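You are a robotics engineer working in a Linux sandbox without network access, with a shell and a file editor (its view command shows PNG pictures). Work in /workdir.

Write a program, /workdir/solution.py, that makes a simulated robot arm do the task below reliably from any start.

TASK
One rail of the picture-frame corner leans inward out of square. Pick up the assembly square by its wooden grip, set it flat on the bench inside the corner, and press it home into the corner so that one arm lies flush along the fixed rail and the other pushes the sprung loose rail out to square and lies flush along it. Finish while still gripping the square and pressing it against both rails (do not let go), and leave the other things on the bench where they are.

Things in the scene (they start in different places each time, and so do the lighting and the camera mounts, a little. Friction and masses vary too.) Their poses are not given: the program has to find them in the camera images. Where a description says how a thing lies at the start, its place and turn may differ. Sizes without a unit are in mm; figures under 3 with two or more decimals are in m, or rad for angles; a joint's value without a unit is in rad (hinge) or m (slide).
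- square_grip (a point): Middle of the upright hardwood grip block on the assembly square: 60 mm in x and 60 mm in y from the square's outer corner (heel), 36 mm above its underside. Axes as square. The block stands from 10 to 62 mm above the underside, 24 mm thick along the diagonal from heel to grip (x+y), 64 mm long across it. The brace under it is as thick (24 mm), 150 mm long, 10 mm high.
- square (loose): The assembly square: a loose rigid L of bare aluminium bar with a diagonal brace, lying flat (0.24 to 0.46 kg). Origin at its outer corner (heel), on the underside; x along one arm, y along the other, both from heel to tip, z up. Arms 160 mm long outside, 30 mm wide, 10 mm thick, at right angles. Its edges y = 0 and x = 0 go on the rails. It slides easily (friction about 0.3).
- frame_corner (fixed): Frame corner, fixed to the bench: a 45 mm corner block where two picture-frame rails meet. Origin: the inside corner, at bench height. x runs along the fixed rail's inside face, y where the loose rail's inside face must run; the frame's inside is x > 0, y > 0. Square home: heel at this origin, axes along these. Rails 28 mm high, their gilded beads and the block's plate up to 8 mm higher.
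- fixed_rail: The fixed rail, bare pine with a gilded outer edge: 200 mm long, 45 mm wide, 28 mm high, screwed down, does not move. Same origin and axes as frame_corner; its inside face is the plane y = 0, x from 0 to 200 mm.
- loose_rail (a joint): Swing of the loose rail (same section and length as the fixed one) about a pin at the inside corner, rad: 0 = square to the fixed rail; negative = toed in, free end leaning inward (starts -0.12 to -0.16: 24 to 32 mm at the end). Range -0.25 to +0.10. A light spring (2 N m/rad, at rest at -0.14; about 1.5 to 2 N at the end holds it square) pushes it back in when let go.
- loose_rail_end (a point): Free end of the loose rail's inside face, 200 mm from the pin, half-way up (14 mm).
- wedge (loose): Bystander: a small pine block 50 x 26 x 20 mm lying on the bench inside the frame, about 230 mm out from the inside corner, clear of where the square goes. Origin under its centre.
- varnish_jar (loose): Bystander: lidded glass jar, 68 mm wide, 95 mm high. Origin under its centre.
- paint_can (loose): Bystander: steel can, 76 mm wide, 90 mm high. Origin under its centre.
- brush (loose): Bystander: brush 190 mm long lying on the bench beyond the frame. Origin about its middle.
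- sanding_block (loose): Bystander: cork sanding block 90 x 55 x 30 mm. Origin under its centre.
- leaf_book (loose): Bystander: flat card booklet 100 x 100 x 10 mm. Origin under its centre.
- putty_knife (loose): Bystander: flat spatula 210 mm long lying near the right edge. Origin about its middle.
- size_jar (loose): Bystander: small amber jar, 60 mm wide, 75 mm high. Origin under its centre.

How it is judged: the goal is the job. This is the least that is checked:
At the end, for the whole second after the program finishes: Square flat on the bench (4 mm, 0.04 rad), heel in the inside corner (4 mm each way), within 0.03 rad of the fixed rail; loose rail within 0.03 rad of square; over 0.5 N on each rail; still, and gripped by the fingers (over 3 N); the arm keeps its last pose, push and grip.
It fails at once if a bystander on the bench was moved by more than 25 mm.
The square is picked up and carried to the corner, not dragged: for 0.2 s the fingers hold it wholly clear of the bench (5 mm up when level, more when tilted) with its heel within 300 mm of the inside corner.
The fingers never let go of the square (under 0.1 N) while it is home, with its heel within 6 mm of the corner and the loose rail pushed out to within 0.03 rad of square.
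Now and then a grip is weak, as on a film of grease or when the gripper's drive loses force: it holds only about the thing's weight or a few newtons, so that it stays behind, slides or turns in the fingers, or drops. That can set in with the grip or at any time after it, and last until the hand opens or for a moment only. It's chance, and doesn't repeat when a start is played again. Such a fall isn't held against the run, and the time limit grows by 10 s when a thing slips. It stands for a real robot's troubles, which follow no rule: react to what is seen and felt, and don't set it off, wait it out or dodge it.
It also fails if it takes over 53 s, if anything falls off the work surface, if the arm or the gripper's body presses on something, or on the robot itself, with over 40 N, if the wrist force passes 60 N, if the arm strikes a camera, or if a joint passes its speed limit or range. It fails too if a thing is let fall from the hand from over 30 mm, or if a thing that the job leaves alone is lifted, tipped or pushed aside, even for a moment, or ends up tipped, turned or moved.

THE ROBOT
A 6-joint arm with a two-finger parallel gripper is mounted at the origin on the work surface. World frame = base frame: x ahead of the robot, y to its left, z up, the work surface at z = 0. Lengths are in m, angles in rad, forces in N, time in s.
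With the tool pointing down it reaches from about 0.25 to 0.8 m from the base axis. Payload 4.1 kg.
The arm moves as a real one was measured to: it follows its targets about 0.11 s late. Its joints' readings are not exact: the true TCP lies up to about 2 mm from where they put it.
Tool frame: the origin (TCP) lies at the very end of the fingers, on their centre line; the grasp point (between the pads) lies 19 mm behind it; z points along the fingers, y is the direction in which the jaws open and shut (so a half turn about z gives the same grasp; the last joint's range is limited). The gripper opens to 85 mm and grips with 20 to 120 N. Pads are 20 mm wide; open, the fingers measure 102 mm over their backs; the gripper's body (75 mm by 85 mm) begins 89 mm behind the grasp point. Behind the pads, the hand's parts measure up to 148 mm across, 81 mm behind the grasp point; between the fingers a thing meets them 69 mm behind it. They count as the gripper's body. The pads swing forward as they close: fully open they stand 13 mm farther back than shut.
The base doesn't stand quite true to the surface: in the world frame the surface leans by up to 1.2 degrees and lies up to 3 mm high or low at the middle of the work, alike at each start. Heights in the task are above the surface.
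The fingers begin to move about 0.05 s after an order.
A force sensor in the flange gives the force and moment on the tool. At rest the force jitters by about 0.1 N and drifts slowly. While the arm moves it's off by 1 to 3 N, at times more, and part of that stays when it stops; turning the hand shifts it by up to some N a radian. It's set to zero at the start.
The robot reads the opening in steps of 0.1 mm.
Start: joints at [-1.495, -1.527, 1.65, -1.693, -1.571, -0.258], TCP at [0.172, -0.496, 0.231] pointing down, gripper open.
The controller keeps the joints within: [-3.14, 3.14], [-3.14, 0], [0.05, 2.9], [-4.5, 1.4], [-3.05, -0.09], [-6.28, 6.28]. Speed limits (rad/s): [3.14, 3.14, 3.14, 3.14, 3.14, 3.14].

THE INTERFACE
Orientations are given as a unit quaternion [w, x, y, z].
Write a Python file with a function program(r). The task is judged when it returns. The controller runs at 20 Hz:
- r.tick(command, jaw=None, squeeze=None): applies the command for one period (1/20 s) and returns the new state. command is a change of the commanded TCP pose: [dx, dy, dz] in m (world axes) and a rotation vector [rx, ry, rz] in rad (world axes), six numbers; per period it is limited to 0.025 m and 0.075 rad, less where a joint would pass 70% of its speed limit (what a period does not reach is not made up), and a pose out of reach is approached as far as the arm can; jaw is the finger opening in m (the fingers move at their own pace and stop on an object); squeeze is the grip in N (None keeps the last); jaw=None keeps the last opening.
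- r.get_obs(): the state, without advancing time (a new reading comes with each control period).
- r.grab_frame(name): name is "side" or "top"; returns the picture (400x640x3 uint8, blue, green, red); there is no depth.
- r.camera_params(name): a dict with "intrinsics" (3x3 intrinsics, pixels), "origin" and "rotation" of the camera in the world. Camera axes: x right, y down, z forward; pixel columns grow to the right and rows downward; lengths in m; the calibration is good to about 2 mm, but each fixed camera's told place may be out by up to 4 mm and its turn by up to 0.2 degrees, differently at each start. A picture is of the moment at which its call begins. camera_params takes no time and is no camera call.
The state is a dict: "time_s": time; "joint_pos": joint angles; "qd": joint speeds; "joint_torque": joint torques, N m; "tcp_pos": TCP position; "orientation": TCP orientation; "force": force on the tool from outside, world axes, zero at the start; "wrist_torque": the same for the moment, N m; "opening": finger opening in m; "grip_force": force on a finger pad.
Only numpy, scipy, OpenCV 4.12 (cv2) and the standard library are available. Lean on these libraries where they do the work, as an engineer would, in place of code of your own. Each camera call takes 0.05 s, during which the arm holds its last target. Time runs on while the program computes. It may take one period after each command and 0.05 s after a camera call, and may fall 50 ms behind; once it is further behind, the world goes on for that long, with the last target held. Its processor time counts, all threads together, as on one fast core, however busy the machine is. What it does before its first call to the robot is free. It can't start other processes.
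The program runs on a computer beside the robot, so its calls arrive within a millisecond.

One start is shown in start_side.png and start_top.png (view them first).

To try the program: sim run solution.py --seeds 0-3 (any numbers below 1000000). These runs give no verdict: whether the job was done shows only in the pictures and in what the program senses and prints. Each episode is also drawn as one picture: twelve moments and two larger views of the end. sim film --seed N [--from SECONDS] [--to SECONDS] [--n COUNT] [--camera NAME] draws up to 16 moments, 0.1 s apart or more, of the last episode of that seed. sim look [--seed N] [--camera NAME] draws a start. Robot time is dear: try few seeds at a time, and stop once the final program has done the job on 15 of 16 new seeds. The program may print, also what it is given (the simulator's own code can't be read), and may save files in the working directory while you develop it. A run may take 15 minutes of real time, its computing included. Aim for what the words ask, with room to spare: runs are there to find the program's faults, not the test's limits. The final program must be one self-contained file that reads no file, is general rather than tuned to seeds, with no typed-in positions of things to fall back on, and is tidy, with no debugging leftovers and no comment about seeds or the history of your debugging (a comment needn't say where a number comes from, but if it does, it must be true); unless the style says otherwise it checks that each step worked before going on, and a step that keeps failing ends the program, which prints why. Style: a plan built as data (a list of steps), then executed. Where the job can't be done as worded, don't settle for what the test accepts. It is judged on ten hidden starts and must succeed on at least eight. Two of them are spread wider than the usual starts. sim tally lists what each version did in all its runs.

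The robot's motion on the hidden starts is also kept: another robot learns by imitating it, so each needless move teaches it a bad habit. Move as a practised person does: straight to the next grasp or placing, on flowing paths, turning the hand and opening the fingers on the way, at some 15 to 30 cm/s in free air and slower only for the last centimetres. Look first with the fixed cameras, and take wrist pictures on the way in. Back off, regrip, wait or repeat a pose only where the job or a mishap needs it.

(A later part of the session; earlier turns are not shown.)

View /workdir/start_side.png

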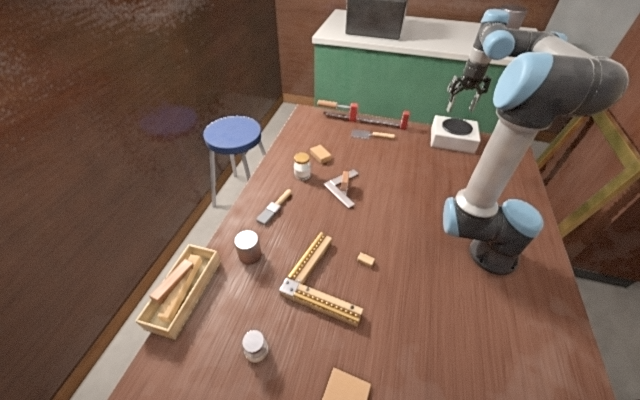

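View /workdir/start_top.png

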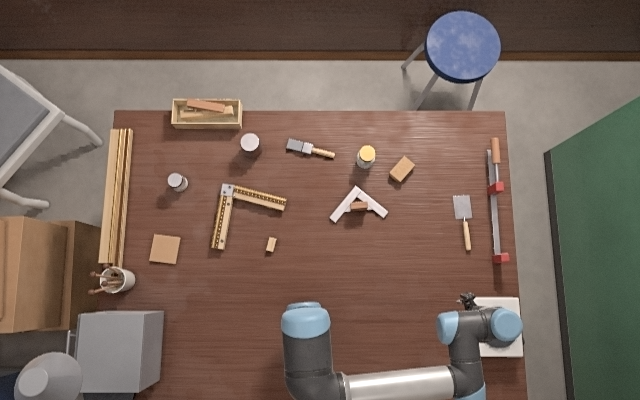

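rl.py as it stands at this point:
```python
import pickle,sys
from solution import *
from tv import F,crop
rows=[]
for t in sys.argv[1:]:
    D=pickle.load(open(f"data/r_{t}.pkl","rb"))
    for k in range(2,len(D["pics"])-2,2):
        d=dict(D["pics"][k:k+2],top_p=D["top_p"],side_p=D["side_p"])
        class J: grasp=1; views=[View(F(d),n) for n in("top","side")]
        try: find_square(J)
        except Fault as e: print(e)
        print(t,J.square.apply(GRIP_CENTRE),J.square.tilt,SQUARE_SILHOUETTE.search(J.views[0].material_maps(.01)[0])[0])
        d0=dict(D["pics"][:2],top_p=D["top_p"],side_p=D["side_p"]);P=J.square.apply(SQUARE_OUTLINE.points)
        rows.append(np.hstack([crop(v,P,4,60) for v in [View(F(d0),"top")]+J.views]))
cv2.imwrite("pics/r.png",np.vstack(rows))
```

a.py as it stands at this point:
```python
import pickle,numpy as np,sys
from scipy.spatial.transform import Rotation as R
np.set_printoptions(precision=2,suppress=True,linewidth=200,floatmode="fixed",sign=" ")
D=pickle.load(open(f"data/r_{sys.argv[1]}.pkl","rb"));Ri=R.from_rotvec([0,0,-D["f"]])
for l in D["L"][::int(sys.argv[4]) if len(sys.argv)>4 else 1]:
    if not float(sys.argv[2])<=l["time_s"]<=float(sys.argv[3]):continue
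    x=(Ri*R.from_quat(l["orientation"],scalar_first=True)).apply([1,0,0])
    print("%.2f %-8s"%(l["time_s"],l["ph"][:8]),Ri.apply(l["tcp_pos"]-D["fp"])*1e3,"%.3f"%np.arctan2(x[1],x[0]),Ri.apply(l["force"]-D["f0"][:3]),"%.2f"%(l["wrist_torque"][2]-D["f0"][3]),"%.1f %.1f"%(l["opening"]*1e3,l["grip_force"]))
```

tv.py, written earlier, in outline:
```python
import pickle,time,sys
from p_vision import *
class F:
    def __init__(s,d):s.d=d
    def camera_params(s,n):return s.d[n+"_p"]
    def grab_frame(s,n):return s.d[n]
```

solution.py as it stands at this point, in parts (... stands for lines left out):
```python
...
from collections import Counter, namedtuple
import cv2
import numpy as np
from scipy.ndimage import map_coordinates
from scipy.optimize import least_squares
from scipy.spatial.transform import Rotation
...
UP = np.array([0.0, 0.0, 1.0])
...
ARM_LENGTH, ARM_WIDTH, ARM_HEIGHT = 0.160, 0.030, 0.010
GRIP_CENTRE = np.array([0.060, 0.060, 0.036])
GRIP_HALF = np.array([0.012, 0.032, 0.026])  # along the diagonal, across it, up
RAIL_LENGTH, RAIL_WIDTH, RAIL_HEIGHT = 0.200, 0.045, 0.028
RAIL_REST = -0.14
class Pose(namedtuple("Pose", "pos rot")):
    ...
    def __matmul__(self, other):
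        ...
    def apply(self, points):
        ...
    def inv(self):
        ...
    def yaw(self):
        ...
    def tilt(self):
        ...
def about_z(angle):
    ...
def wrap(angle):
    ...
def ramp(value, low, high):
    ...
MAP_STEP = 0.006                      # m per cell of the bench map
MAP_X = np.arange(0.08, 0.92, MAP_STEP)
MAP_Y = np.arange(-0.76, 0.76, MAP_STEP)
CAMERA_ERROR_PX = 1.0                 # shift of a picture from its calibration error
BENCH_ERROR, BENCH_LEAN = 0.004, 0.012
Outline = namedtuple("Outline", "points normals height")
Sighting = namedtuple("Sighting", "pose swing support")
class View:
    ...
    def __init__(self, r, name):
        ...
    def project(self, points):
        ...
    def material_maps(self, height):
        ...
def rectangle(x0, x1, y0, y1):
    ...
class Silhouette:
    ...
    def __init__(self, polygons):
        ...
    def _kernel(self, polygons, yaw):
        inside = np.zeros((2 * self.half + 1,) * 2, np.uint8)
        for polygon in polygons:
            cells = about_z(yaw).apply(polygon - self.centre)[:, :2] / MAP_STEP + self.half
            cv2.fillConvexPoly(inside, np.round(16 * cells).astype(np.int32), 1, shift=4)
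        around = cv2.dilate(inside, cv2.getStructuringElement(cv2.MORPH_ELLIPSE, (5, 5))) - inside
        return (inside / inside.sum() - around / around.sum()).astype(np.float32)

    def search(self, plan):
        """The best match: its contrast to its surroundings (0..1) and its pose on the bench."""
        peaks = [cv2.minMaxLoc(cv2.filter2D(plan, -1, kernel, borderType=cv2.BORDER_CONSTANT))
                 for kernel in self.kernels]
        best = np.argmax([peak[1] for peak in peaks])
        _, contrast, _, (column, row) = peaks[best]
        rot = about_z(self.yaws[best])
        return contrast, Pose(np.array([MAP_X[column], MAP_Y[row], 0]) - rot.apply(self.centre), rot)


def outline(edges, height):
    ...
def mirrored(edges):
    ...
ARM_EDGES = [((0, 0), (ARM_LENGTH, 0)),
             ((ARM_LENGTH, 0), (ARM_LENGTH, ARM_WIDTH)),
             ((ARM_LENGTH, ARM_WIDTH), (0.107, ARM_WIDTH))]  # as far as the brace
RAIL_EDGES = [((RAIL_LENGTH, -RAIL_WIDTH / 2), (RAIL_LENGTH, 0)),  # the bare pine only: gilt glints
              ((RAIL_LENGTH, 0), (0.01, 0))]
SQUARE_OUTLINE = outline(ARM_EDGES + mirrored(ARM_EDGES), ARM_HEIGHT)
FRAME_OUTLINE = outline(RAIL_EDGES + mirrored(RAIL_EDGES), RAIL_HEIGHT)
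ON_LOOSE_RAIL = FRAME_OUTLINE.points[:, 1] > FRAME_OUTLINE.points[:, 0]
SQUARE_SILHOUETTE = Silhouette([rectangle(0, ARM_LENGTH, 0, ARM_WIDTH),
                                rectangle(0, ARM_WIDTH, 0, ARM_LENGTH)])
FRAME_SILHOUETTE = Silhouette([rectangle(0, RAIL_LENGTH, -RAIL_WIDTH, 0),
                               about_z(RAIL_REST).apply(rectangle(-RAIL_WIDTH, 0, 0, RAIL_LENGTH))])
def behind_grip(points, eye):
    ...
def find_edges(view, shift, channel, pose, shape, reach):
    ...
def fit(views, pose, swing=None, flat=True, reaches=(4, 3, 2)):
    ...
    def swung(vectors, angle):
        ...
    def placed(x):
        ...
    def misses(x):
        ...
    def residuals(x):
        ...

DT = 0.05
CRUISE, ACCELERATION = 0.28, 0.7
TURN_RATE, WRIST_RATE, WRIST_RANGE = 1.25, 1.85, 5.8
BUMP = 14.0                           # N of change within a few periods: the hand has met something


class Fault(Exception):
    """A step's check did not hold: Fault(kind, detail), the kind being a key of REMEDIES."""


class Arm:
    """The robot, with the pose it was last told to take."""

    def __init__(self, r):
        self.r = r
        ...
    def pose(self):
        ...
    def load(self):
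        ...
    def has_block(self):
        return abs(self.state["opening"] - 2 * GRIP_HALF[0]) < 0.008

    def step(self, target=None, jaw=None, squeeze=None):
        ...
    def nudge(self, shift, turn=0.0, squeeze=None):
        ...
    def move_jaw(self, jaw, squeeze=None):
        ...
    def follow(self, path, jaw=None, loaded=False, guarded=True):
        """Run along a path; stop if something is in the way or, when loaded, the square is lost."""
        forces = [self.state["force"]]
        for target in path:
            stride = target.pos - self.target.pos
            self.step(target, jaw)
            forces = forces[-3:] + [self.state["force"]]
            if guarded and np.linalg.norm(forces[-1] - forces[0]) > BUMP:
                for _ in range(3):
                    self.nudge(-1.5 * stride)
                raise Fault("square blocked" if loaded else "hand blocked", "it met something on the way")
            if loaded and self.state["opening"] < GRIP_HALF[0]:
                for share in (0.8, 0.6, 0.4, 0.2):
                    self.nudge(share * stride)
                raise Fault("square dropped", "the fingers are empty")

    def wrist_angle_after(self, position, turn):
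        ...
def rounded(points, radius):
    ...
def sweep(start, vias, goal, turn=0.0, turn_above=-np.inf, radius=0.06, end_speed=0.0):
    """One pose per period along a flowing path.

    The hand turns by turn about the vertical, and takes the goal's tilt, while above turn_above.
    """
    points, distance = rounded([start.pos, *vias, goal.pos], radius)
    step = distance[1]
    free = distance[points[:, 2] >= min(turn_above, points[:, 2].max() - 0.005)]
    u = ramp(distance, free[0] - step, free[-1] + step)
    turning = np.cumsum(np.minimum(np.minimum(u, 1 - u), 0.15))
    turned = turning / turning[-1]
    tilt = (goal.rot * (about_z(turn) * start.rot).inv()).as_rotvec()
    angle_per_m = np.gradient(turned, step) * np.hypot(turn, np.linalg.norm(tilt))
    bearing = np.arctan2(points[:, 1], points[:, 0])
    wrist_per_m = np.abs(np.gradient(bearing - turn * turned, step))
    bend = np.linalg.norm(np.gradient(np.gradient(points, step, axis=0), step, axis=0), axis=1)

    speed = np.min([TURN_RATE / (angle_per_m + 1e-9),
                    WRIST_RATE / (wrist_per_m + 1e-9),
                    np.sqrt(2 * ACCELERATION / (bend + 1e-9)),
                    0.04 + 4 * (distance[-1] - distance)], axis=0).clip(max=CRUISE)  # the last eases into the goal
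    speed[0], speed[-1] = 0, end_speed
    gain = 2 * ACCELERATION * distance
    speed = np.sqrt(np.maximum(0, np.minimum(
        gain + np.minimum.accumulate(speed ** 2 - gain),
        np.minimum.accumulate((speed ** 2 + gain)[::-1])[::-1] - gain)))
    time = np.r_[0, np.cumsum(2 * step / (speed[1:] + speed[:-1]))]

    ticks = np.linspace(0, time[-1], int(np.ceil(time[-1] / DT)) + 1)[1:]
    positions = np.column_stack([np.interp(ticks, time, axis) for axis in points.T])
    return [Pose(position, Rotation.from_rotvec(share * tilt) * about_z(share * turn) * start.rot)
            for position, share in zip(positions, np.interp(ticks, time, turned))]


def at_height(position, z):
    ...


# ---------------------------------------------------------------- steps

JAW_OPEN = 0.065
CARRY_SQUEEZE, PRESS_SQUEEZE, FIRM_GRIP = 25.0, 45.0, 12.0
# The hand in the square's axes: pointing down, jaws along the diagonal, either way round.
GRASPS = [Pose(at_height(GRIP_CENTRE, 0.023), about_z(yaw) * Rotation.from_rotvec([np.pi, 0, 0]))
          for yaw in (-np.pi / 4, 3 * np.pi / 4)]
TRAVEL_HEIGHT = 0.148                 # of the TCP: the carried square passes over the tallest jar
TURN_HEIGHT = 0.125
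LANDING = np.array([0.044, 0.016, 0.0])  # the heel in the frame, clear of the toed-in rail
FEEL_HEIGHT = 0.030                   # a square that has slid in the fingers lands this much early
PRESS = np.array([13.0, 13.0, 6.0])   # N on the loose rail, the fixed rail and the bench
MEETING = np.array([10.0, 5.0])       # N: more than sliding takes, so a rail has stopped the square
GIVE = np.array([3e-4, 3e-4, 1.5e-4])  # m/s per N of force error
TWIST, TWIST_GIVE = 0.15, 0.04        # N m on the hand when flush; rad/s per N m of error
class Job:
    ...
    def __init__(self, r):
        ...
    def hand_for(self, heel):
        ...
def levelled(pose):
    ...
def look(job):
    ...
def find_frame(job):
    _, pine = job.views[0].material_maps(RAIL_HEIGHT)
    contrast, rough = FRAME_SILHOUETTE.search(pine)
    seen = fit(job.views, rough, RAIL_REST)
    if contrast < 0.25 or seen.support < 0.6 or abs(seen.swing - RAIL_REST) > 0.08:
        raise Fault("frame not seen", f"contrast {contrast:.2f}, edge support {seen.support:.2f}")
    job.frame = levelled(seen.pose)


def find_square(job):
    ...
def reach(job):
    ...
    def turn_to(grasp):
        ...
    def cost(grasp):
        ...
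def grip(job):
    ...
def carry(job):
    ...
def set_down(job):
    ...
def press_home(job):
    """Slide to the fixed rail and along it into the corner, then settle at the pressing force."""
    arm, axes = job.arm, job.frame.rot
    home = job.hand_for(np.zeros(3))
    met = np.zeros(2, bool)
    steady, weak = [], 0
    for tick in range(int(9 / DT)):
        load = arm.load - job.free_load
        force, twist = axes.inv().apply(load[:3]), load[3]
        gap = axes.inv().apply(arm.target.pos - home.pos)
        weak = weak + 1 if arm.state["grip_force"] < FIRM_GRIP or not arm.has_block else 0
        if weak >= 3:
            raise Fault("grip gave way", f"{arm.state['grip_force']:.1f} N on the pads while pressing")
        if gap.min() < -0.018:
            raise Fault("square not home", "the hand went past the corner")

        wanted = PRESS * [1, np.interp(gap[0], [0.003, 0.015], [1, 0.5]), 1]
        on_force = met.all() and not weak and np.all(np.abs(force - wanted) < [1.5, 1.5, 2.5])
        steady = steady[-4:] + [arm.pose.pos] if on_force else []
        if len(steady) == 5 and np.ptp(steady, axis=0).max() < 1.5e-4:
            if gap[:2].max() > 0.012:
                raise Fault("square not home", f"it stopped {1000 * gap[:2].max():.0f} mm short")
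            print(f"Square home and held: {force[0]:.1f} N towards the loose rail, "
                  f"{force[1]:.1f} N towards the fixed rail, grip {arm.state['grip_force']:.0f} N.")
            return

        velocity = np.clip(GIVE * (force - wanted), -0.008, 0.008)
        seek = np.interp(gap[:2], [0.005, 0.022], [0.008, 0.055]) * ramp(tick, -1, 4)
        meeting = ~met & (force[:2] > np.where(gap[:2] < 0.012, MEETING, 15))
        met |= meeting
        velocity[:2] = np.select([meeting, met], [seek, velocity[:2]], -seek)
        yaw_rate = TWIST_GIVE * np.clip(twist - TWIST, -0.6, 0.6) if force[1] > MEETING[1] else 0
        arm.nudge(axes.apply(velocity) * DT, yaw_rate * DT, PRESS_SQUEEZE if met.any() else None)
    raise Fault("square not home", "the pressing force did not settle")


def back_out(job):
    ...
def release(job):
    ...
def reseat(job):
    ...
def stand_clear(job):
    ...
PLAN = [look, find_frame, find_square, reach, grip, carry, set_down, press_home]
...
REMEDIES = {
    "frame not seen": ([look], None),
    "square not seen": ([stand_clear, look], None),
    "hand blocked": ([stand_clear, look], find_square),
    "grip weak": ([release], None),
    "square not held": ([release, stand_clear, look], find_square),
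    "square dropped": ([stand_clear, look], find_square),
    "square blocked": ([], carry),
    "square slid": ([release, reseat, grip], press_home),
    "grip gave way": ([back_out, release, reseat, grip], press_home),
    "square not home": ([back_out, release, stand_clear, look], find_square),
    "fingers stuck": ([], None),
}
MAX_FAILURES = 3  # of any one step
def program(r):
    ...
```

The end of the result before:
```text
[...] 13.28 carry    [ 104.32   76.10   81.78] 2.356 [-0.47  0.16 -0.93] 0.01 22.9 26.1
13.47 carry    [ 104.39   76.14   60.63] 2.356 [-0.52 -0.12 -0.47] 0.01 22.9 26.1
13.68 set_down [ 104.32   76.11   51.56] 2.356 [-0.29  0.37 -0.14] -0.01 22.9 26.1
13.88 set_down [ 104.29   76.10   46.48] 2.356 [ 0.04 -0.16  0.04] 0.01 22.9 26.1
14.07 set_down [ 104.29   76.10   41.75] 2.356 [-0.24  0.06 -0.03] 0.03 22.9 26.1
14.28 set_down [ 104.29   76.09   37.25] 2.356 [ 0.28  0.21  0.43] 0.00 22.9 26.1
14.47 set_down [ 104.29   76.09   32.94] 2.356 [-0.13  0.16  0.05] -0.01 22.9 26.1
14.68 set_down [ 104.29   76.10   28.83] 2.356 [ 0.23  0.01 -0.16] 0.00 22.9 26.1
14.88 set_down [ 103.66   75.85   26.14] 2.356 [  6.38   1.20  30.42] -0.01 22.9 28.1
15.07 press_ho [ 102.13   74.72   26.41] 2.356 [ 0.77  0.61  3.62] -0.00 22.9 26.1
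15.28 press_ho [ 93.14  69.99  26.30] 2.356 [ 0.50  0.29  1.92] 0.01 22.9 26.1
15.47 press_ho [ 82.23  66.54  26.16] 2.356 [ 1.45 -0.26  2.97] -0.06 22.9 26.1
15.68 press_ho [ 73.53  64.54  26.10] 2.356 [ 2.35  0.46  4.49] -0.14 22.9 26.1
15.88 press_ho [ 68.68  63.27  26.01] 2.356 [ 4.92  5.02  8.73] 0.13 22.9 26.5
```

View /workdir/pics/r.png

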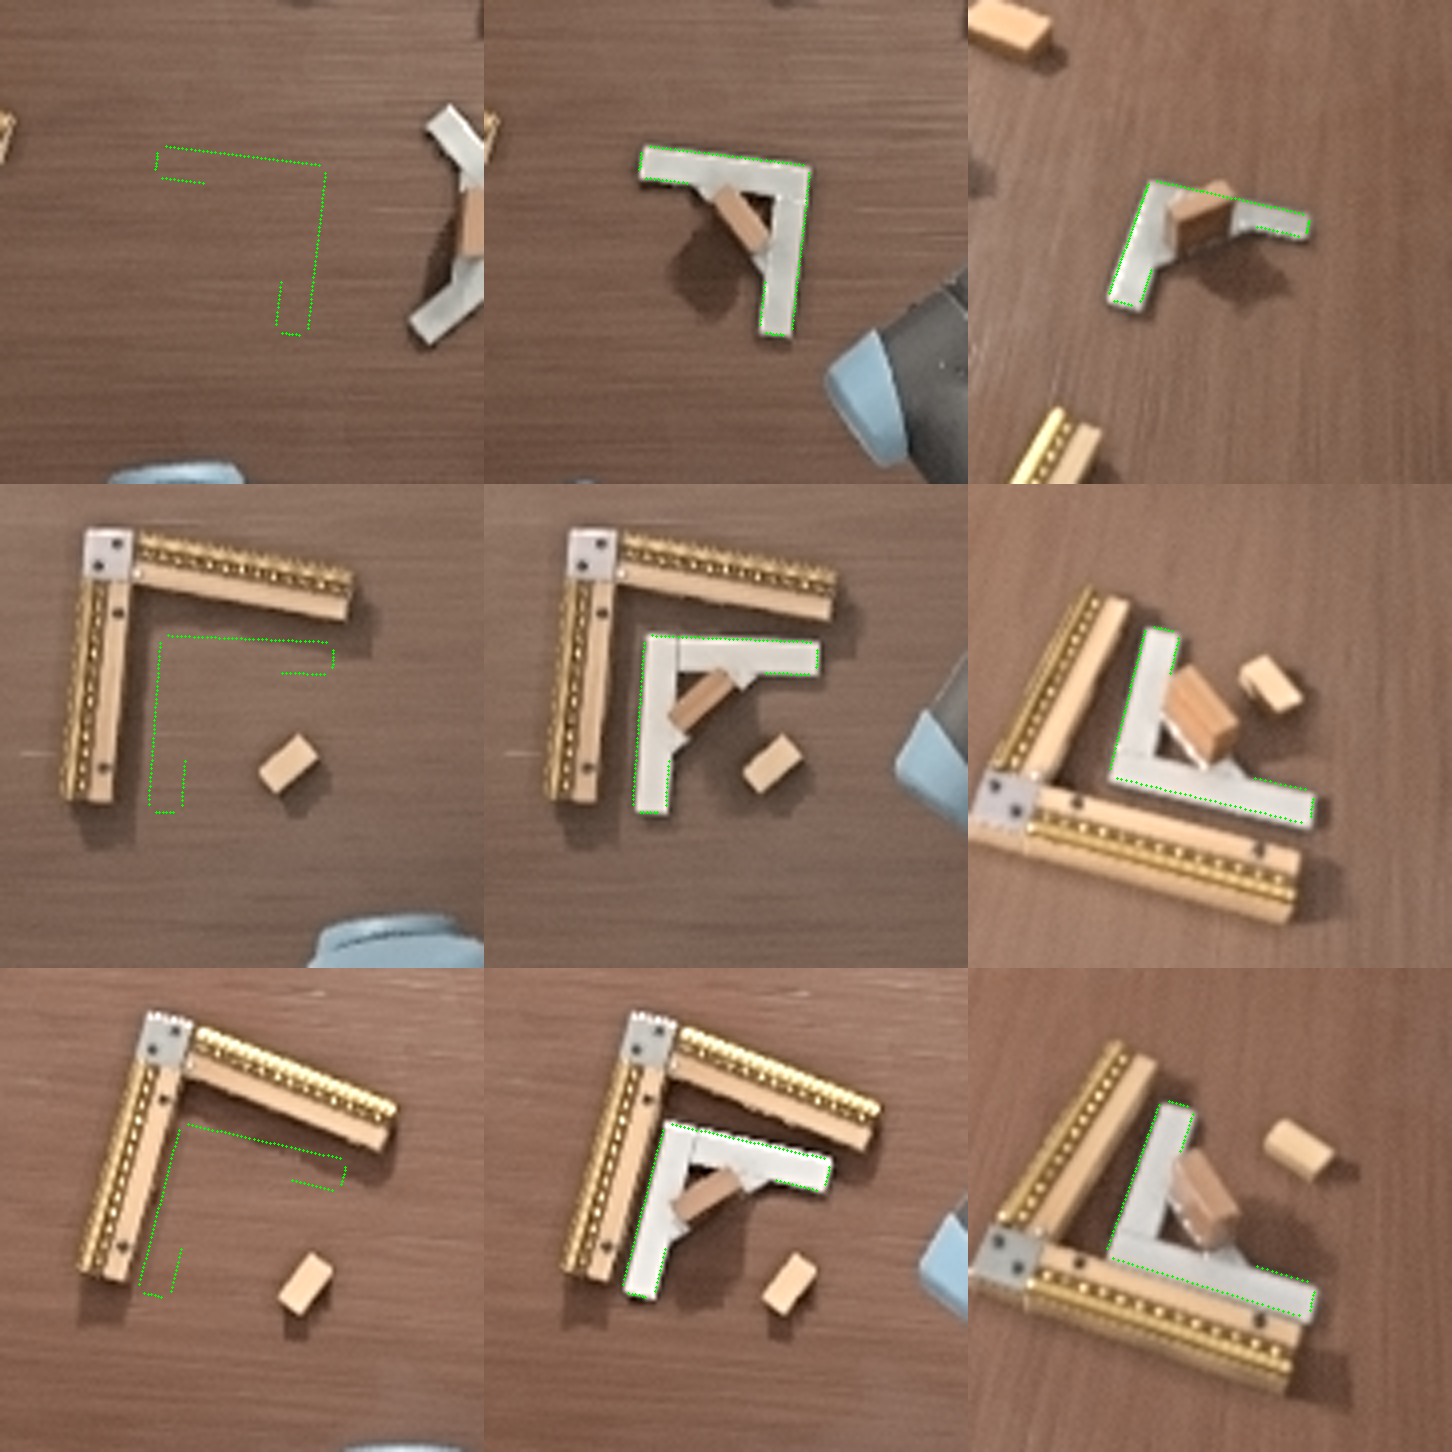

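```bash
cd /workdir; cat > p_inj.py <<'E'
def INJECT(s,c,jaw):
    tag="%.5f"%s.r.camera_params("top")["origin"][0];j=s.job
    if s.left:
        s.left-=1
        return c,(0.0 if s.left==0 else jaw)
    if s.done or j.frame is None: return c,jaw
    p=j.frame.inv().apply(j.arm.pose.pos)
    if s.ph=="carry" and p[1]<{"0.26881":.27,"0.29864":.23}.get(tag,-9): s.done=True;s.left=3;return c,.04
    if tag=="0.28793" and s.ph=="carry" and p[1]<.4: s.done=True;s.left=1;return c,.026
    return c,jaw
E
cat solution.py p_dev.py p_inj.py > inj.py; sim run inj.py --seeds 2-4; python3 rl.py 0.26881 0.29864 0.28793;  python3 a.py 0.25957 11.7 12.2;python3 a.py 0.25957 14.7 15
```

View /workdir/pics/r.png

```text
seed 2: ran (17.58 s, 0.38 s of it while the program computed)
  peaks (forces smoothed over 0.04 s; joint_speed as a share of its limit): {'wrist_N': 22.82, 'joint_speed': 0.36}
  printed:
    carry: square dropped (the fingers are empty).
    Square home and held: 12.3 N towards the loose rail, 12.3 N towards the fixed rail, grip 45 N.
    0.26881 T 15.3 gap [ 1.9  1.4 -0.9] yaw 0.008 F after 1s [12.2 12.3  6.9] Mz 0.24
seed 3: ran (18.52 s, 0.38 s of it while the program computed)
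  peaks (forces smoothed over 0.04 s; joint_speed as a share of its limit): {'wrist_N': 23.95, 'joint_speed': 0.55}
  printed:
    carry: square dropped (the fingers are empty).
    Square home and held: 12.2 N towards the loose rail, 12.7 N towards the fixed rail, grip 46 N.
    0.29864 T 16.2 gap [-2.7  0.7 -0.4] yaw 0.011 F after 1s [12.3 12.8  8. ] Mz 0.17
seed 4: ran (13.71 s, 0.21 s of it while the program computed)
  peaks (forces smoothed over 0.04 s; joint_speed as a share of its limit): {'wrist_N': 25.46, 'joint_speed': 0.3}
  printed:
    set_down: square slid (it landed 16 mm early).
    Square home and held: 12.7 N towards the loose rail, 12.0 N towards the fixed rail, grip 46 N.
    0.28793 T 11.4 gap [-2.3  0.8  0.2] yaw 0.006 F after 1s [12.6 12.2  8.4] Mz 0.17
seed 2 drawn, picture: /workdir/pics/film_21_2.png
seed 3 drawn, picture: /workdir/pics/film_21_3.png
seed 4 drawn, picture: /workdir/pics/film_21_4.png
3 run
0.26881 [ 0.4 -0.1  0. ] 0.2684671273800399 0.799795389175415
0.29864 [0.5 0.  0. ] 1.4901161193847656e-08 0.8003532886505127
11.72 grip     [ 104.41   73.08   23.98] 2.369 [-0.36  0.36  4.00] 0.02 44.1 0.0
11.78 grip     [ 104.39   73.07   23.95] 2.369 [-0.35 -0.08  4.43] 0.01 36.6 0.0
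11.82 grip     [ 104.37   73.06   23.95] 2.369 [-0.55  0.08  4.26] -0.00 29.1 0.0
11.88 grip     [ 104.23   73.00   24.08] 2.369 [  1.71   0.75  12.91] -0.03 22.9 26.9
11.93 grip     [ 104.22   73.02   24.16] 2.369 [ 0.12 -0.41  9.34] -0.03 22.9 26.7
11.97 carry    [ 104.23   73.02   24.19] 2.369 [-0.17 -0.41  7.58] -0.03 22.9 26.7
12.03 carry    [ 104.41   73.10   24.42] 2.369 [-0.52 -0.22 -0.57] -0.01 22.9 26.3
12.07 carry    [ 104.72   73.18   25.46] 2.369 [-0.63 -0.09  1.21] -0.00 22.9 26.1
12.12 carry    [ 104.81   73.22   28.05] 2.369 [-0.57 -0.06 -1.04] 0.01 22.9 26.1
12.18 carry    [ 104.88   73.25   32.20] 2.369 [ 0.32 -0.08 -1.92] 0.01 22.9 26.0
14.72 set_down [ 104.30   76.10   27.85] 2.356 [-0.06  0.11  0.05] 0.00 22.9 26.1
14.78 set_down [ 104.30   76.10   26.92] 2.356 [-0.05 -0.02  0.25] -0.00 22.9 26.1
14.82 set_down [ 104.11   75.97   26.27] 2.356 [ 5.31 -0.30 22.17] 0.01 22.9 27.4
14.88 set_down [ 103.66   75.85   26.14] 2.356 [  6.38   1.20  30.42] -0.01 22.9 28.1
14.93 press_ho [ 103.67   75.87   26.29] 2.356 [  2.47   0.91  14.64] -0.02 22.9 26.7
14.97 press_ho [ 103.68   75.80   26.38] 2.356 [ 1.58  1.88  7.68] 0.02 22.9 26.3
```

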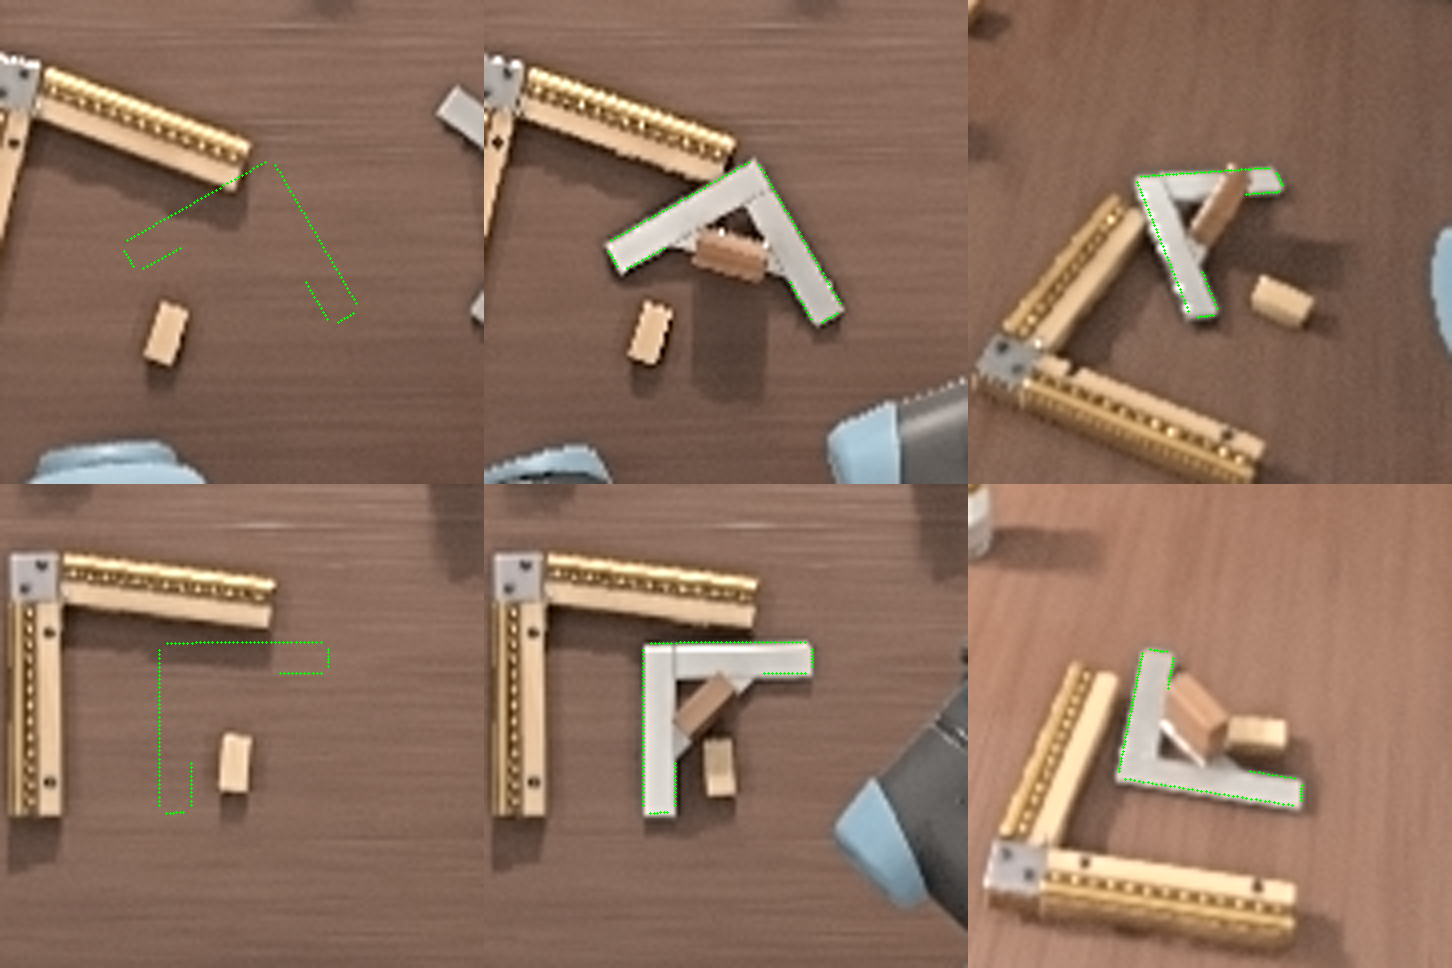

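```bash
cd /workdir; python3 - <<'E'
s=open("solution.py").read()
def rep(a,b):
    global s
    assert a in s,a
    s=s.replace(a,b)
rep("at_height(GRIP_CENTRE, 0.023)","at_height(GRIP_CENTRE, 0.025)")
rep('''self.state["opening"] < GRIP_HALF[0]:
                for share in (0.8, 0.6, 0.4, 0.2):
                    self.nudge(share * stride)''','''self.state["opening"] < BLOCK_OPENINGS[0]:
                for share in (0.8, 0.6, 0.4, 0.2):  # brake upwards, away from the fallen square
                    self.nudge(share * at_height(stride, abs(stride[2])))''')
rep('''abs(self.state["opening"] - 2 * GRIP_HALF[0]) < 0.008''','''BLOCK_OPENINGS[0] < self.state["opening"] < BLOCK_OPENINGS[1]''')
rep('''

class Fault(''','''BLOCK_OPENINGS = (0.018, 0.032)       # of the fingers when shut on the grip block


class Fault(''')
rep('''    speed = np.min([TURN_RATE / (angle_per_m + 1e-9),
                    WRIST_RATE / (wrist_per_m + 1e-9),
                    np.sqrt(2 * ACCELERATION / (bend + 1e-9)),
                    0.04 + 4 * (distance[-1] - distance)], axis=0).clip(max=CRUISE)  # the last eases into the goal
''','''    easing_in = 0.04 + 4 * (distance[-1] - distance)
    speed = np.min([TURN_RATE / (angle_per_m + 1e-9), WRIST_RATE / (wrist_per_m + 1e-9),
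                    np.sqrt(2 * ACCELERATION / (bend + 1e-9)), easing_in], axis=0).clip(max=CRUISE)
''')
rep('''        velocity[:2] = np.select(''','''        # On meeting a rail, one step back takes up the target's lead over the arm.
        velocity[:2] = np.select(''')
open("solution.py","w").write(s)
E
mkdir -p looks; for i in $(seq 100 149); do p=$(sim look --seed $i --camera top | sed 's/picture: //'); mv $p looks/$i.png; done
cat > tl.py <<'E'
import pickle,glob
from solution import *
from tv import F,crop
d=pickle.load(open("data/s0.pkl","rb"));T=[];S=[]
for fn in sorted(glob.glob("looks/*.png")):
    d["top"]=cv2.imread(fn);v=View(F(d),"top");m=v.material_maps(.01)[0];p=v.material_maps(.028)[1]
    c1,s0=SQUARE_SILHOUETTE.search(m);c2,f0=FRAME_SILHOUETTE.search(p);s=fit([v],s0);f=fit([v],f0,RAIL_REST)
    X,Y=np.meshgrid(MAP_X,MAP_Y);g=s.pose.apply(GRIP_CENTRE);h=f.pose.apply(GRIP_CENTRE)
    o1=SQUARE_SILHOUETTE.search(m*(np.hypot(X-g[0],Y-g[1])>.13))[0];o2=FRAME_SILHOUETTE.search(p*(np.hypot(X-h[0],Y-h[1])>.19))[0]
    S.append([c1,o1,s.support,c2,o2,f.support,f.swing,*g[:2],*f.pose.pos[:2],wrap(f.pose.yaw-np.pi)])
np.set_printoptions(precision=2,linewidth=200);print(len(S));print(np.min(S,0));print(np.max(S,0))
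E
python3 tl.py
```

```text
50
[ 0.77  0.51  0.85  0.47  0.27  0.97 -0.17  0.33 -0.47  0.47  0.06 -0.27]
[ 0.88  0.67  1.    0.72  0.42  1.   -0.09  0.58 -0.2   0.69  0.42  0.29]
```

```bash
cd /workdir; python3 - <<'E'
s=open("solution.py").read()
a="        return (inside / inside.sum() - around / around.sum())"
assert a in s
s=s.replace(a,"        # The surround weighs more, so that the corner of a large patch is a poor match.\n        return (inside / inside.sum() - 1.8 * around / around.sum())")
s=s.replace("contrast < 0.25 or","contrast < 0.2 or").replace("its contrast to its surroundings (0..1)","its contrast to its surroundings (at most 1)")
open("solution.py","w").write(s)
E
python3 tl.py
cat > tl2.py <<'E'
import pickle,glob
from solution import *
from tv import F
d=pickle.load(open("data/s0.pkl","rb"));R={}
for fn in sorted(glob.glob("looks/*.png")):
    im=cv2.imread(fn);ref=None
    for g in[(1,1,1),(.6,.6,.6),(1.35,1.35,1.35),(.95,1,1.05),(.92,1,1.08),(1.08,1,.92)]:
        d["top"]=(im*np.array(g)).clip(0,255);v=View(F(d),"top")
        c1,s=SQUARE_SILHOUETTE.search(v.material_maps(.01)[0]);c2,f=FRAME_SILHOUETTE.search(v.material_maps(.028)[1])
        ref=ref or(s,f)
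        R.setdefault(g,[]).append([np.linalg.norm(s.pos-ref[0].pos)>.025 or c1<.3,np.linalg.norm(f.pos-ref[1].pos)>.025 or c2<.2,c1,c2])
for g in R:print(g,np.sum(R[g],0)[:2],np.min(R[g],0)[2:].round(2).tolist())
E
python3 tl2.py
```

```text
50
[ 0.74  0.28  0.85  0.45  0.16  0.97 -0.17  0.33 -0.47  0.47  0.06 -0.27]
[ 0.84  0.51  1.    0.7   0.32  1.   -0.09  0.58 -0.2   0.69  0.42  0.29]
(1, 1, 1) [0. 0.] [0.74, 0.45]
(0.6, 0.6, 0.6) [0. 0.] [0.74, 0.45]
(1.35, 1.35, 1.35) [0. 1.] [0.72, 0.21]
(0.95, 1, 1.05) [0. 0.] [0.56, 0.47]
(0.92, 1, 1.08) [0. 0.] [0.45, 0.44]
(1.08, 1, 0.92) [0. 0.] [0.7, 0.23]
```

```bash
cd /workdir; sim run solution.py --seeds 200-207
```

```text
seed 200: ran (11.67 s, 0.22 s of it while the program computed)
  peaks (forces smoothed over 0.04 s; joint_speed as a share of its limit): {'wrist_N': 21.89, 'joint_speed': 0.22}
  printed:
    Square home and held: 12.1 N towards the loose rail, 12.5 N towards the fixed rail, grip 45 N.
seed 201: ran (11.87 s, 0.22 s of it while the program computed)
  peaks (forces smoothed over 0.04 s; joint_speed as a share of its limit): {'wrist_N': 21.68, 'joint_speed': 0.54}
  printed:
    Square home and held: 12.0 N towards the loose rail, 12.8 N towards the fixed rail, grip 51 N.
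seed 202: ran (11.1 s, 0.3 s of it while the program computed)
  peaks (forces smoothed over 0.04 s; joint_speed as a share of its limit): {'wrist_N': 20.58, 'joint_speed': 0.58}
  printed:
    Square home and held: 12.4 N towards the loose rail, 12.6 N towards the fixed rail, grip 52 N.
seed 203: ran (15.35 s, 0.2 s of it while the program computed)
  peaks (forces smoothed over 0.04 s; joint_speed as a share of its limit): {'wrist_N': 18.49, 'joint_speed': 0.49}
  printed:
    Square home and held: 12.1 N towards the loose rail, 13.1 N towards the fixed rail, grip 52 N.
seed 204: ran (17.2 s, 0.6 s of it while the program computed)
  peaks (forces smoothed over 0.04 s; joint_speed as a share of its limit): {'wrist_N': 21.19, 'joint_speed': 0.32}
  printed:
    carry: square dropped (the fingers are empty).
    Square home and held: 12.0 N towards the loose rail, 12.5 N towards the fixed rail, grip 46 N.
seed 205: ran (11.36 s, 0.36 s of it while the program computed)
  peaks (forces smoothed over 0.04 s; joint_speed as a share of its limit): {'wrist_N': 21.6, 'joint_speed': 0.44}
  printed:
    Square home and held: 12.7 N towards the loose rail, 11.7 N towards the fixed rail, grip 47 N.
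seed 206: ran (11.98 s, 0.18 s of it while the program computed)
  peaks (forces smoothed over 0.04 s; joint_speed as a share of its limit): {'wrist_N': 20.34, 'joint_speed': 0.56}
  printed:
    Square home and held: 12.2 N towards the loose rail, 12.4 N towards the fixed rail, grip 51 N.
seed 207: ran (11.53 s, 0.13 s of it while the program computed)
  peaks (forces smoothed over 0.04 s; joint_speed as a share of its limit): {'wrist_N': 22.59, 'joint_speed': 0.3}
  printed:
    Square home and held: 12.0 N towards the loose rail, 12.4 N towards the fixed rail, grip 50 N.
seed 200 drawn, picture: /workdir/pics/film_29_200.png
seed 201 drawn, picture: /workdir/pics/film_29_201.png
seed 202 drawn, picture: /workdir/pics/film_29_202.png
seed 203 drawn, picture: /workdir/pics/film_29_203.png
seed 204 drawn, picture: /workdir/pics/film_29_204.png
seed 205 drawn, picture: /workdir/pics/film_29_205.png
seed 206 drawn, picture: /workdir/pics/film_29_206.png
seed 207 drawn, picture: /workdir/pics/film_29_207.png
8 run
```

View /workdir/pics/film_29_203.png

View /workdir/pics/film_29_204.png

```bash
cd /workdir; cat solution.py p_dev.py > dev.py; sim run dev.py --seeds 203 | tee o.txt; t=$(grep " T " o.txt | awk '{print $1}'); python3 a.py $t 7 15 2
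```

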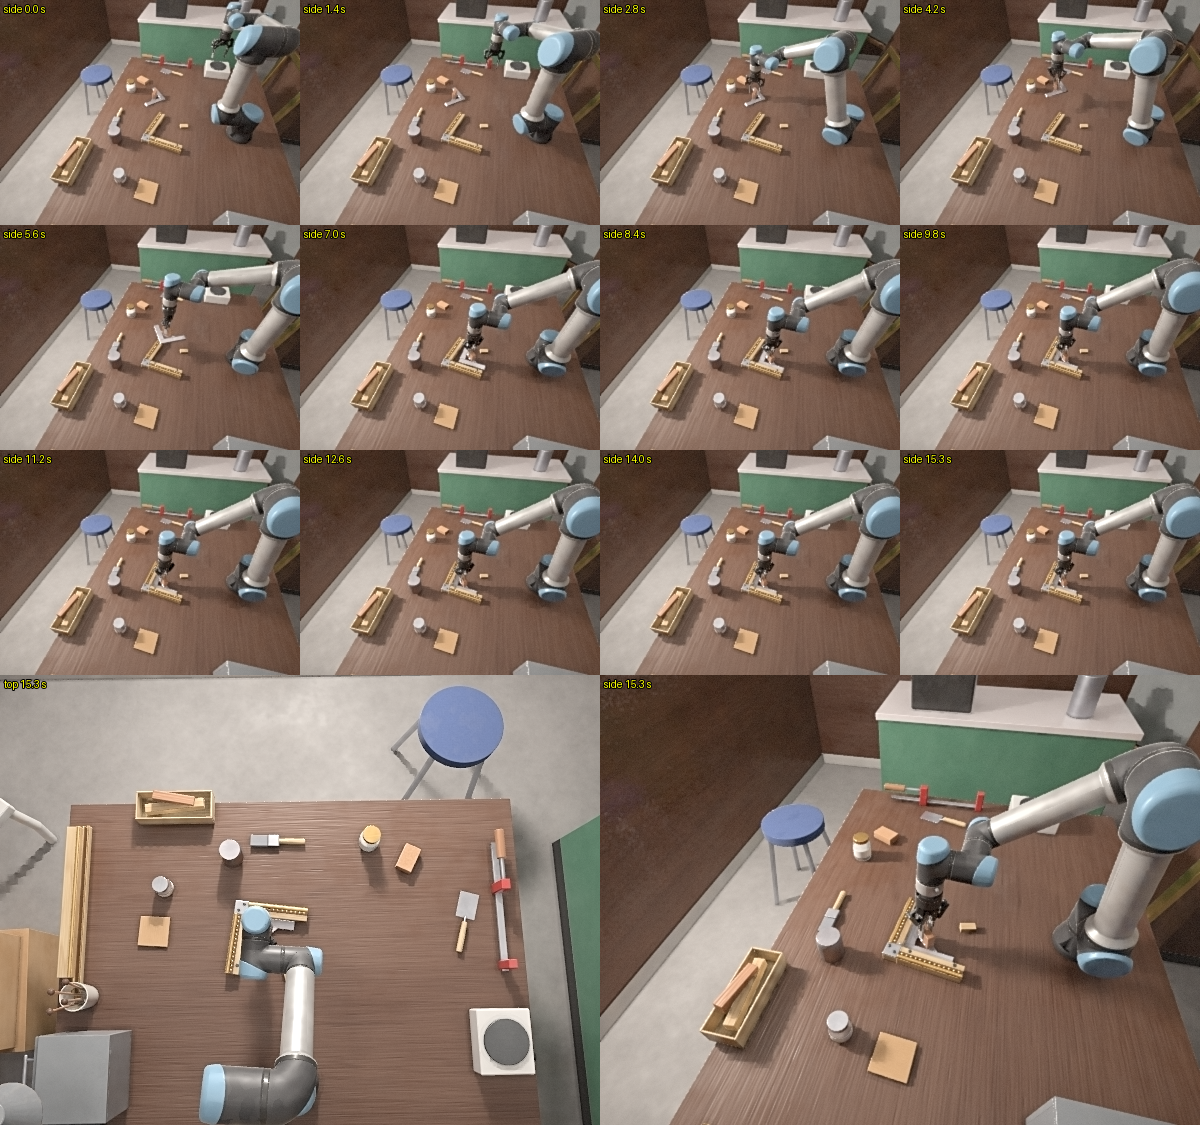

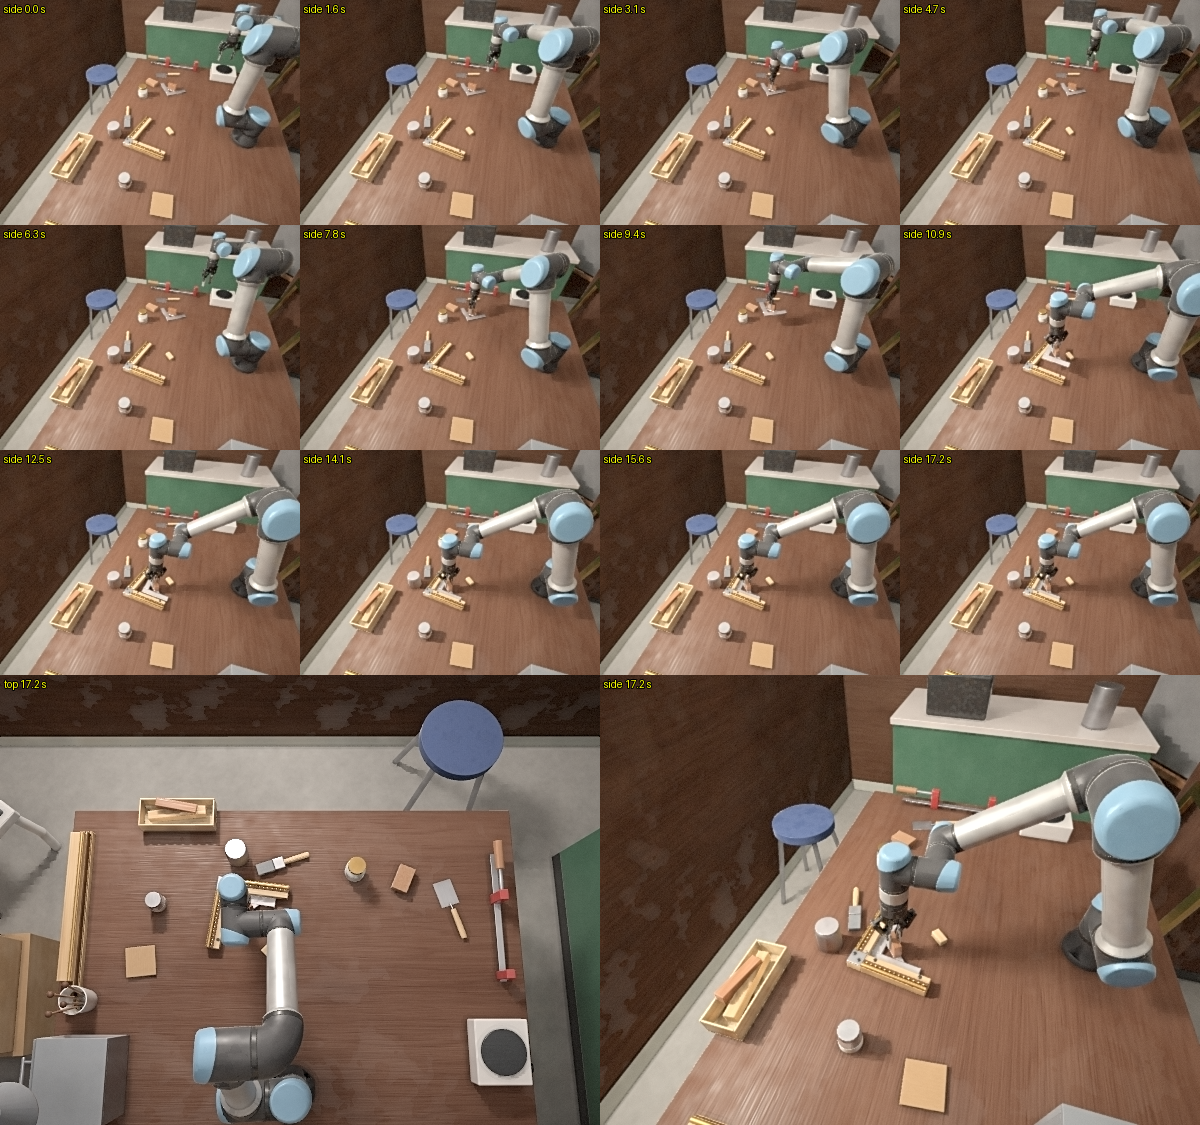

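```text
seed 203: ran (16.5 s, 0.25 s of it while the program computed)
  peaks (forces smoothed over 0.04 s; joint_speed as a share of its limit): {'wrist_N': 18.46, 'joint_speed': 0.49}
  printed:
    Square home and held: 12.0 N towards the loose rail, 13.2 N towards the fixed rail, grip 52 N.
    0.28740 T 14.2 gap [-5.3  8.3 -0.1] yaw 0.007 F after 1s [12.3 13.1  7.1] Mz 0.17
seed 203 drawn, picture: /workdir/pics/film_30_203.png
1 run
7.00 set_down [ 104.22   76.02   48.58] -0.785 [ 0.54 -0.47  0.03] -0.01 22.9 26.5
7.10 set_down [ 104.21   76.02   46.19] -0.785 [-0.28 -0.34  0.01] -0.00 22.9 26.5
7.20 set_down [ 104.21   76.02   43.85] -0.785 [-0.31  0.31 -0.10] -0.01 22.9 26.5
7.30 set_down [ 104.21   76.02   41.57] -0.785 [-0.39  0.34 -0.39] 0.00 22.9 26.5
7.40 set_down [ 104.21   76.02   39.33] -0.785 [ 0.33 -0.52 -0.22] 0.01 22.9 26.5
7.50 set_down [ 104.21   76.02   37.15] -0.785 [ 0.08  0.17 -0.38] -0.00 22.9 26.5
7.60 set_down [ 104.21   76.02   35.02] -0.785 [ 0.15  0.33  0.04] -0.00 22.9 26.5
7.70 set_down [ 104.21   76.02   32.94] -0.785 [ 0.16 -0.31  0.22] 0.01 22.9 26.5
7.80 set_down [ 104.21   76.02   30.91] -0.785 [ 0.18  0.16  0.10] -0.01 22.9 26.5
7.90 set_down [ 104.22   76.02   28.98] -0.785 [-0.17 -0.03 -0.15] -0.00 22.9 26.5
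8.00 set_down [ 104.22   76.02   27.25] -0.785 [-0.36 -0.03 -0.06] -0.01 22.9 26.5
8.10 set_down [ 104.18   76.01   25.73] -0.785 [ 0.06 -1.60  4.96] -0.01 22.9 27.3
8.20 set_down [ 103.72   75.77   25.15] -0.785 [ 4.13 -3.38 19.76] -0.00 22.9 28.3
8.30 press_ho [ 103.72   75.78   25.38] -0.785 [ 1.48  0.77  5.17] 0.01 22.9 27.3
8.40 press_ho [ 102.09   74.73   25.37] -0.785 [ 1.01  0.26  2.65] -0.01 22.9 27.0
8.50 press_ho [ 98.25  72.45  25.37] -0.785 [ 0.94 -0.22  1.78] -0.02 22.9 26.9
8.60 press_ho [ 93.04  69.98  25.33] -0.785 [ 0.58  0.07  1.63] -0.02 22.9 26.9
8.70 press_ho [ 87.87  68.57  25.07] -0.785 [ 3.38  8.40  2.51] 0.53 22.9 27.0
8.80 press_ho [ 82.58  68.26  24.99] -0.785 [  7.49  13.03   8.03] 0.52 21.8 52.4
8.90 press_ho [ 77.68  68.34  24.96] -0.784 [  7.24  11.19   6.95] 0.46 21.8 52.1
9.00 press_ho [ 73.87  68.38  24.95] -0.783 [ 6.31  9.59  5.71] 0.39 21.8 52.0
9.10 press_ho [ 71.00  68.39  24.99] -0.782 [ 6.29  9.51  6.65] 0.33 21.8 52.1
9.20 press_ho [ 68.88  68.40  24.98] -0.781 [ 6.89  9.52  5.95] 0.26 21.8 52.1
9.30 press_ho [ 67.32  68.38  24.98] -0.780 [ 6.94  9.82  6.22] 0.26 21.8 52.2
9.40 press_ho [ 66.17  68.37  24.97] -0.780 [  7.29  10.01   6.89] 0.23 21.8 52.2
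9.50 press_ho [ 65.30  68.35  24.97] -0.779 [  7.36  10.56   7.05] 0.21 21.8 52.2
9.60 press_ho [ 64.51  68.34  24.97] -0.779 [  7.44  11.33   6.51] 0.19 21.8 52.2
9.70 press_ho [ 63.72  68.32  24.96] -0.779 [  8.09  11.72   6.50] 0.21 21.8 52.2
9.80 press_ho [ 62.94  68.31  24.96] -0.779 [  7.69  12.08   6.16] 0.18 21.8 52.2
9.90 press_ho [ 62.15  68.31  24.96] -0.778 [  7.91  12.01   6.14] 0.16 21.8 52.2
10.00 press_ho [ 61.36  68.30  24.95] -0.778 [  8.47  12.43   6.38] 0.15 21.8 52.2
10.10 press_ho [ 60.58  68.29  24.95] -0.778 [  8.64  12.71   6.00] 0.15 21.8 52.2
10.20 press_ho [ 59.78  68.30  24.95] -0.778 [  8.53  12.64   5.96] 0.15 21.8 52.2
10.30 press_ho [ 58.99  68.29  24.94] -0.778 [  8.70  13.00   6.23] 0.17 21.8 52.2
10.40 press_ho [ 58.26  68.29  24.93] -0.778 [  9.66  13.02   7.69] 0.14 21.8 52.3
10.50 press_ho [ 57.54  68.29  24.94] -0.778 [  9.36  12.83   7.04] 0.17 21.8 52.3
10.60 press_ho [ 57.44  68.29  24.93] -0.778 [  9.09  12.86   6.18] 0.15 21.8 52.1
10.70 press_ho [ 57.41  68.29  24.94] -0.778 [  9.77  12.91   6.79] 0.16 21.8 52.3
10.80 press_ho [ 57.35  68.29  24.94] -0.778 [ 10.26  13.28   6.70] 0.15 21.8 52.3
10.90 press_ho [ 57.26  68.29  24.94] -0.778 [  9.71  12.75   6.37] 0.17 21.8 52.2
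11.00 press_ho [ 57.18  68.30  24.94] -0.778 [ 10.05  12.92   6.28] 0.16 21.8 52.2
11.10 press_ho [ 57.09  68.29  24.94] -0.778 [  9.83  13.17   6.43] 0.16 21.8 52.2
11.20 press_ho [ 57.00  68.29  24.94] -0.778 [  9.87  12.87   6.10] 0.14 21.8 52.2
11.30 press_ho [ 56.91  68.29  24.94] -0.778 [ 10.02  13.01   6.38] 0.15 21.8 52.2
11.40 press_ho [ 56.83  68.29  24.94] -0.778 [  9.98  12.60   5.86] 0.13 21.8 52.2
11.50 press_ho [ 56.74  68.29  24.94] -0.778 [  9.80  12.81   6.21] 0.17 21.8 52.2
11.60 press_ho [ 56.65  68.28  24.94] -0.778 [  9.94  12.87   6.17] 0.15 21.8 52.2
11.70 press_ho [ 56.57  68.29  24.94] -0.778 [ 10.15  13.06   6.07] 0.15 21.8 52.2
11.80 press_ho [ 56.48  68.29  24.94] -0.778 [ 10.15  12.84   5.81] 0.14 21.8 52.2
11.90 press_ho [ 56.40  68.29  24.94] -0.778 [ 10.04  13.00   5.94] 0.17 21.8 52.2
12.00 press_ho [ 56.31  68.28  24.94] -0.778 [ 10.05  12.68   5.61] 0.15 21.8 52.2
12.10 press_ho [ 56.23  68.28  24.94] -0.778 [  9.98  12.87   6.27] 0.16 21.8 52.2
12.20 press_ho [ 56.14  68.28  24.93] -0.778 [ 10.10  13.11   6.14] 0.15 21.8 52.2
12.30 press_ho [ 56.06  68.28  24.94] -0.778 [  9.75  13.02   6.27] 0.16 21.8 52.2
12.40 press_ho [ 55.97  68.28  24.94] -0.778 [ 10.06  12.83   6.13] 0.15 21.8 52.2
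12.50 press_ho [ 55.88  68.28  24.94] -0.778 [ 10.13  12.72   6.26] 0.16 21.8 52.2
12.60 press_ho [ 55.79  68.28  24.94] -0.778 [ 10.28  12.93   6.12] 0.16 21.8 52.2
12.70 press_ho [ 55.71  68.28  24.94] -0.778 [ 10.08  13.19   6.03] 0.14 21.8 52.2
12.80 press_ho [ 55.63  68.28  24.94] -0.778 [ 10.12  13.00   6.32] 0.14 21.8 52.2
12.90 press_ho [ 55.55  68.27  24.93] -0.778 [ 10.12  13.06   6.43] 0.16 21.8 52.2
13.00 press_ho [ 55.46  68.28  24.94] -0.778 [ 10.21  13.09   6.15] 0.15 21.8 52.2
13.10 press_ho [ 55.39  68.27  24.94] -0.778 [  9.91  13.24   6.21] 0.16 21.8 52.2
13.20 press_ho [ 55.30  68.28  24.94] -0.778 [ 10.03  13.10   5.91] 0.14 21.8 52.2
13.30 press_ho [ 55.21  68.28  24.94] -0.778 [ 10.05  12.98   6.04] 0.14 21.8 52.2
13.40 press_ho [ 55.13  68.28  24.94] -0.778 [ 10.39  13.08   6.23] 0.15 21.8 52.2
13.50 press_ho [ 55.04  68.28  24.94] -0.778 [  9.80  12.88   6.42] 0.14 21.8 52.2
13.60 press_ho [ 54.97  68.28  24.94] -0.778 [  9.87  13.06   6.20] 0.14 21.8 52.2
13.70 press_ho [ 54.88  68.28  24.94] -0.778 [  9.99  12.88   6.40] 0.14 21.8 52.2
13.80 press_ho [ 54.78  68.28  24.94] -0.778 [ 10.28  12.74   6.08] 0.14 21.8 52.1
13.90 press_ho [ 54.72  68.28  24.94] -0.778 [ 11.02  12.97   6.68] 0.14 21.8 52.2
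14.00 press_ho [ 54.69  68.28  24.94] -0.778 [ 11.74  13.05   7.29] 0.16 21.8 52.3
14.10 press_ho [ 54.68  68.28  24.93] -0.778 [ 11.75  13.10   7.33] 0.16 21.8 52.3
14.20 press_ho [ 54.66  68.28  24.94] -0.778 [ 12.00  13.19   7.18] 0.16 21.8 52.2
14.40 after    [ 54.66  68.28  24.94] -0.778 [ 12.30  13.15   7.00] 0.17 21.8 52.2
14.50 after    [ 54.66  68.28  24.94] -0.778 [ 12.09  13.16   7.03] 0.17 21.8 52.2
14.60 after    [ 54.65  68.28  24.94] -0.778 [ 12.10  13.24   7.08] 0.16 21.8 52.2
14.70 after    [ 54.66  68.28  24.94] -0.778 [ 12.17  13.18   7.00] 0.14 21.8 52.2
14.80 after    [ 54.66  68.28  24.94] -0.778 [ 11.85  13.23   6.92] 0.16 21.8 52.2
14.90 after    [ 54.66  68.28  24.94] -0.778 [ 12.09  13.22   7.11] 0.16 21.8 52.2
15.00 after    [ 54.65  68.28  24.94] -0.778 [ 12.14  13.02   7.22] 0.17 21.8 52.2
```

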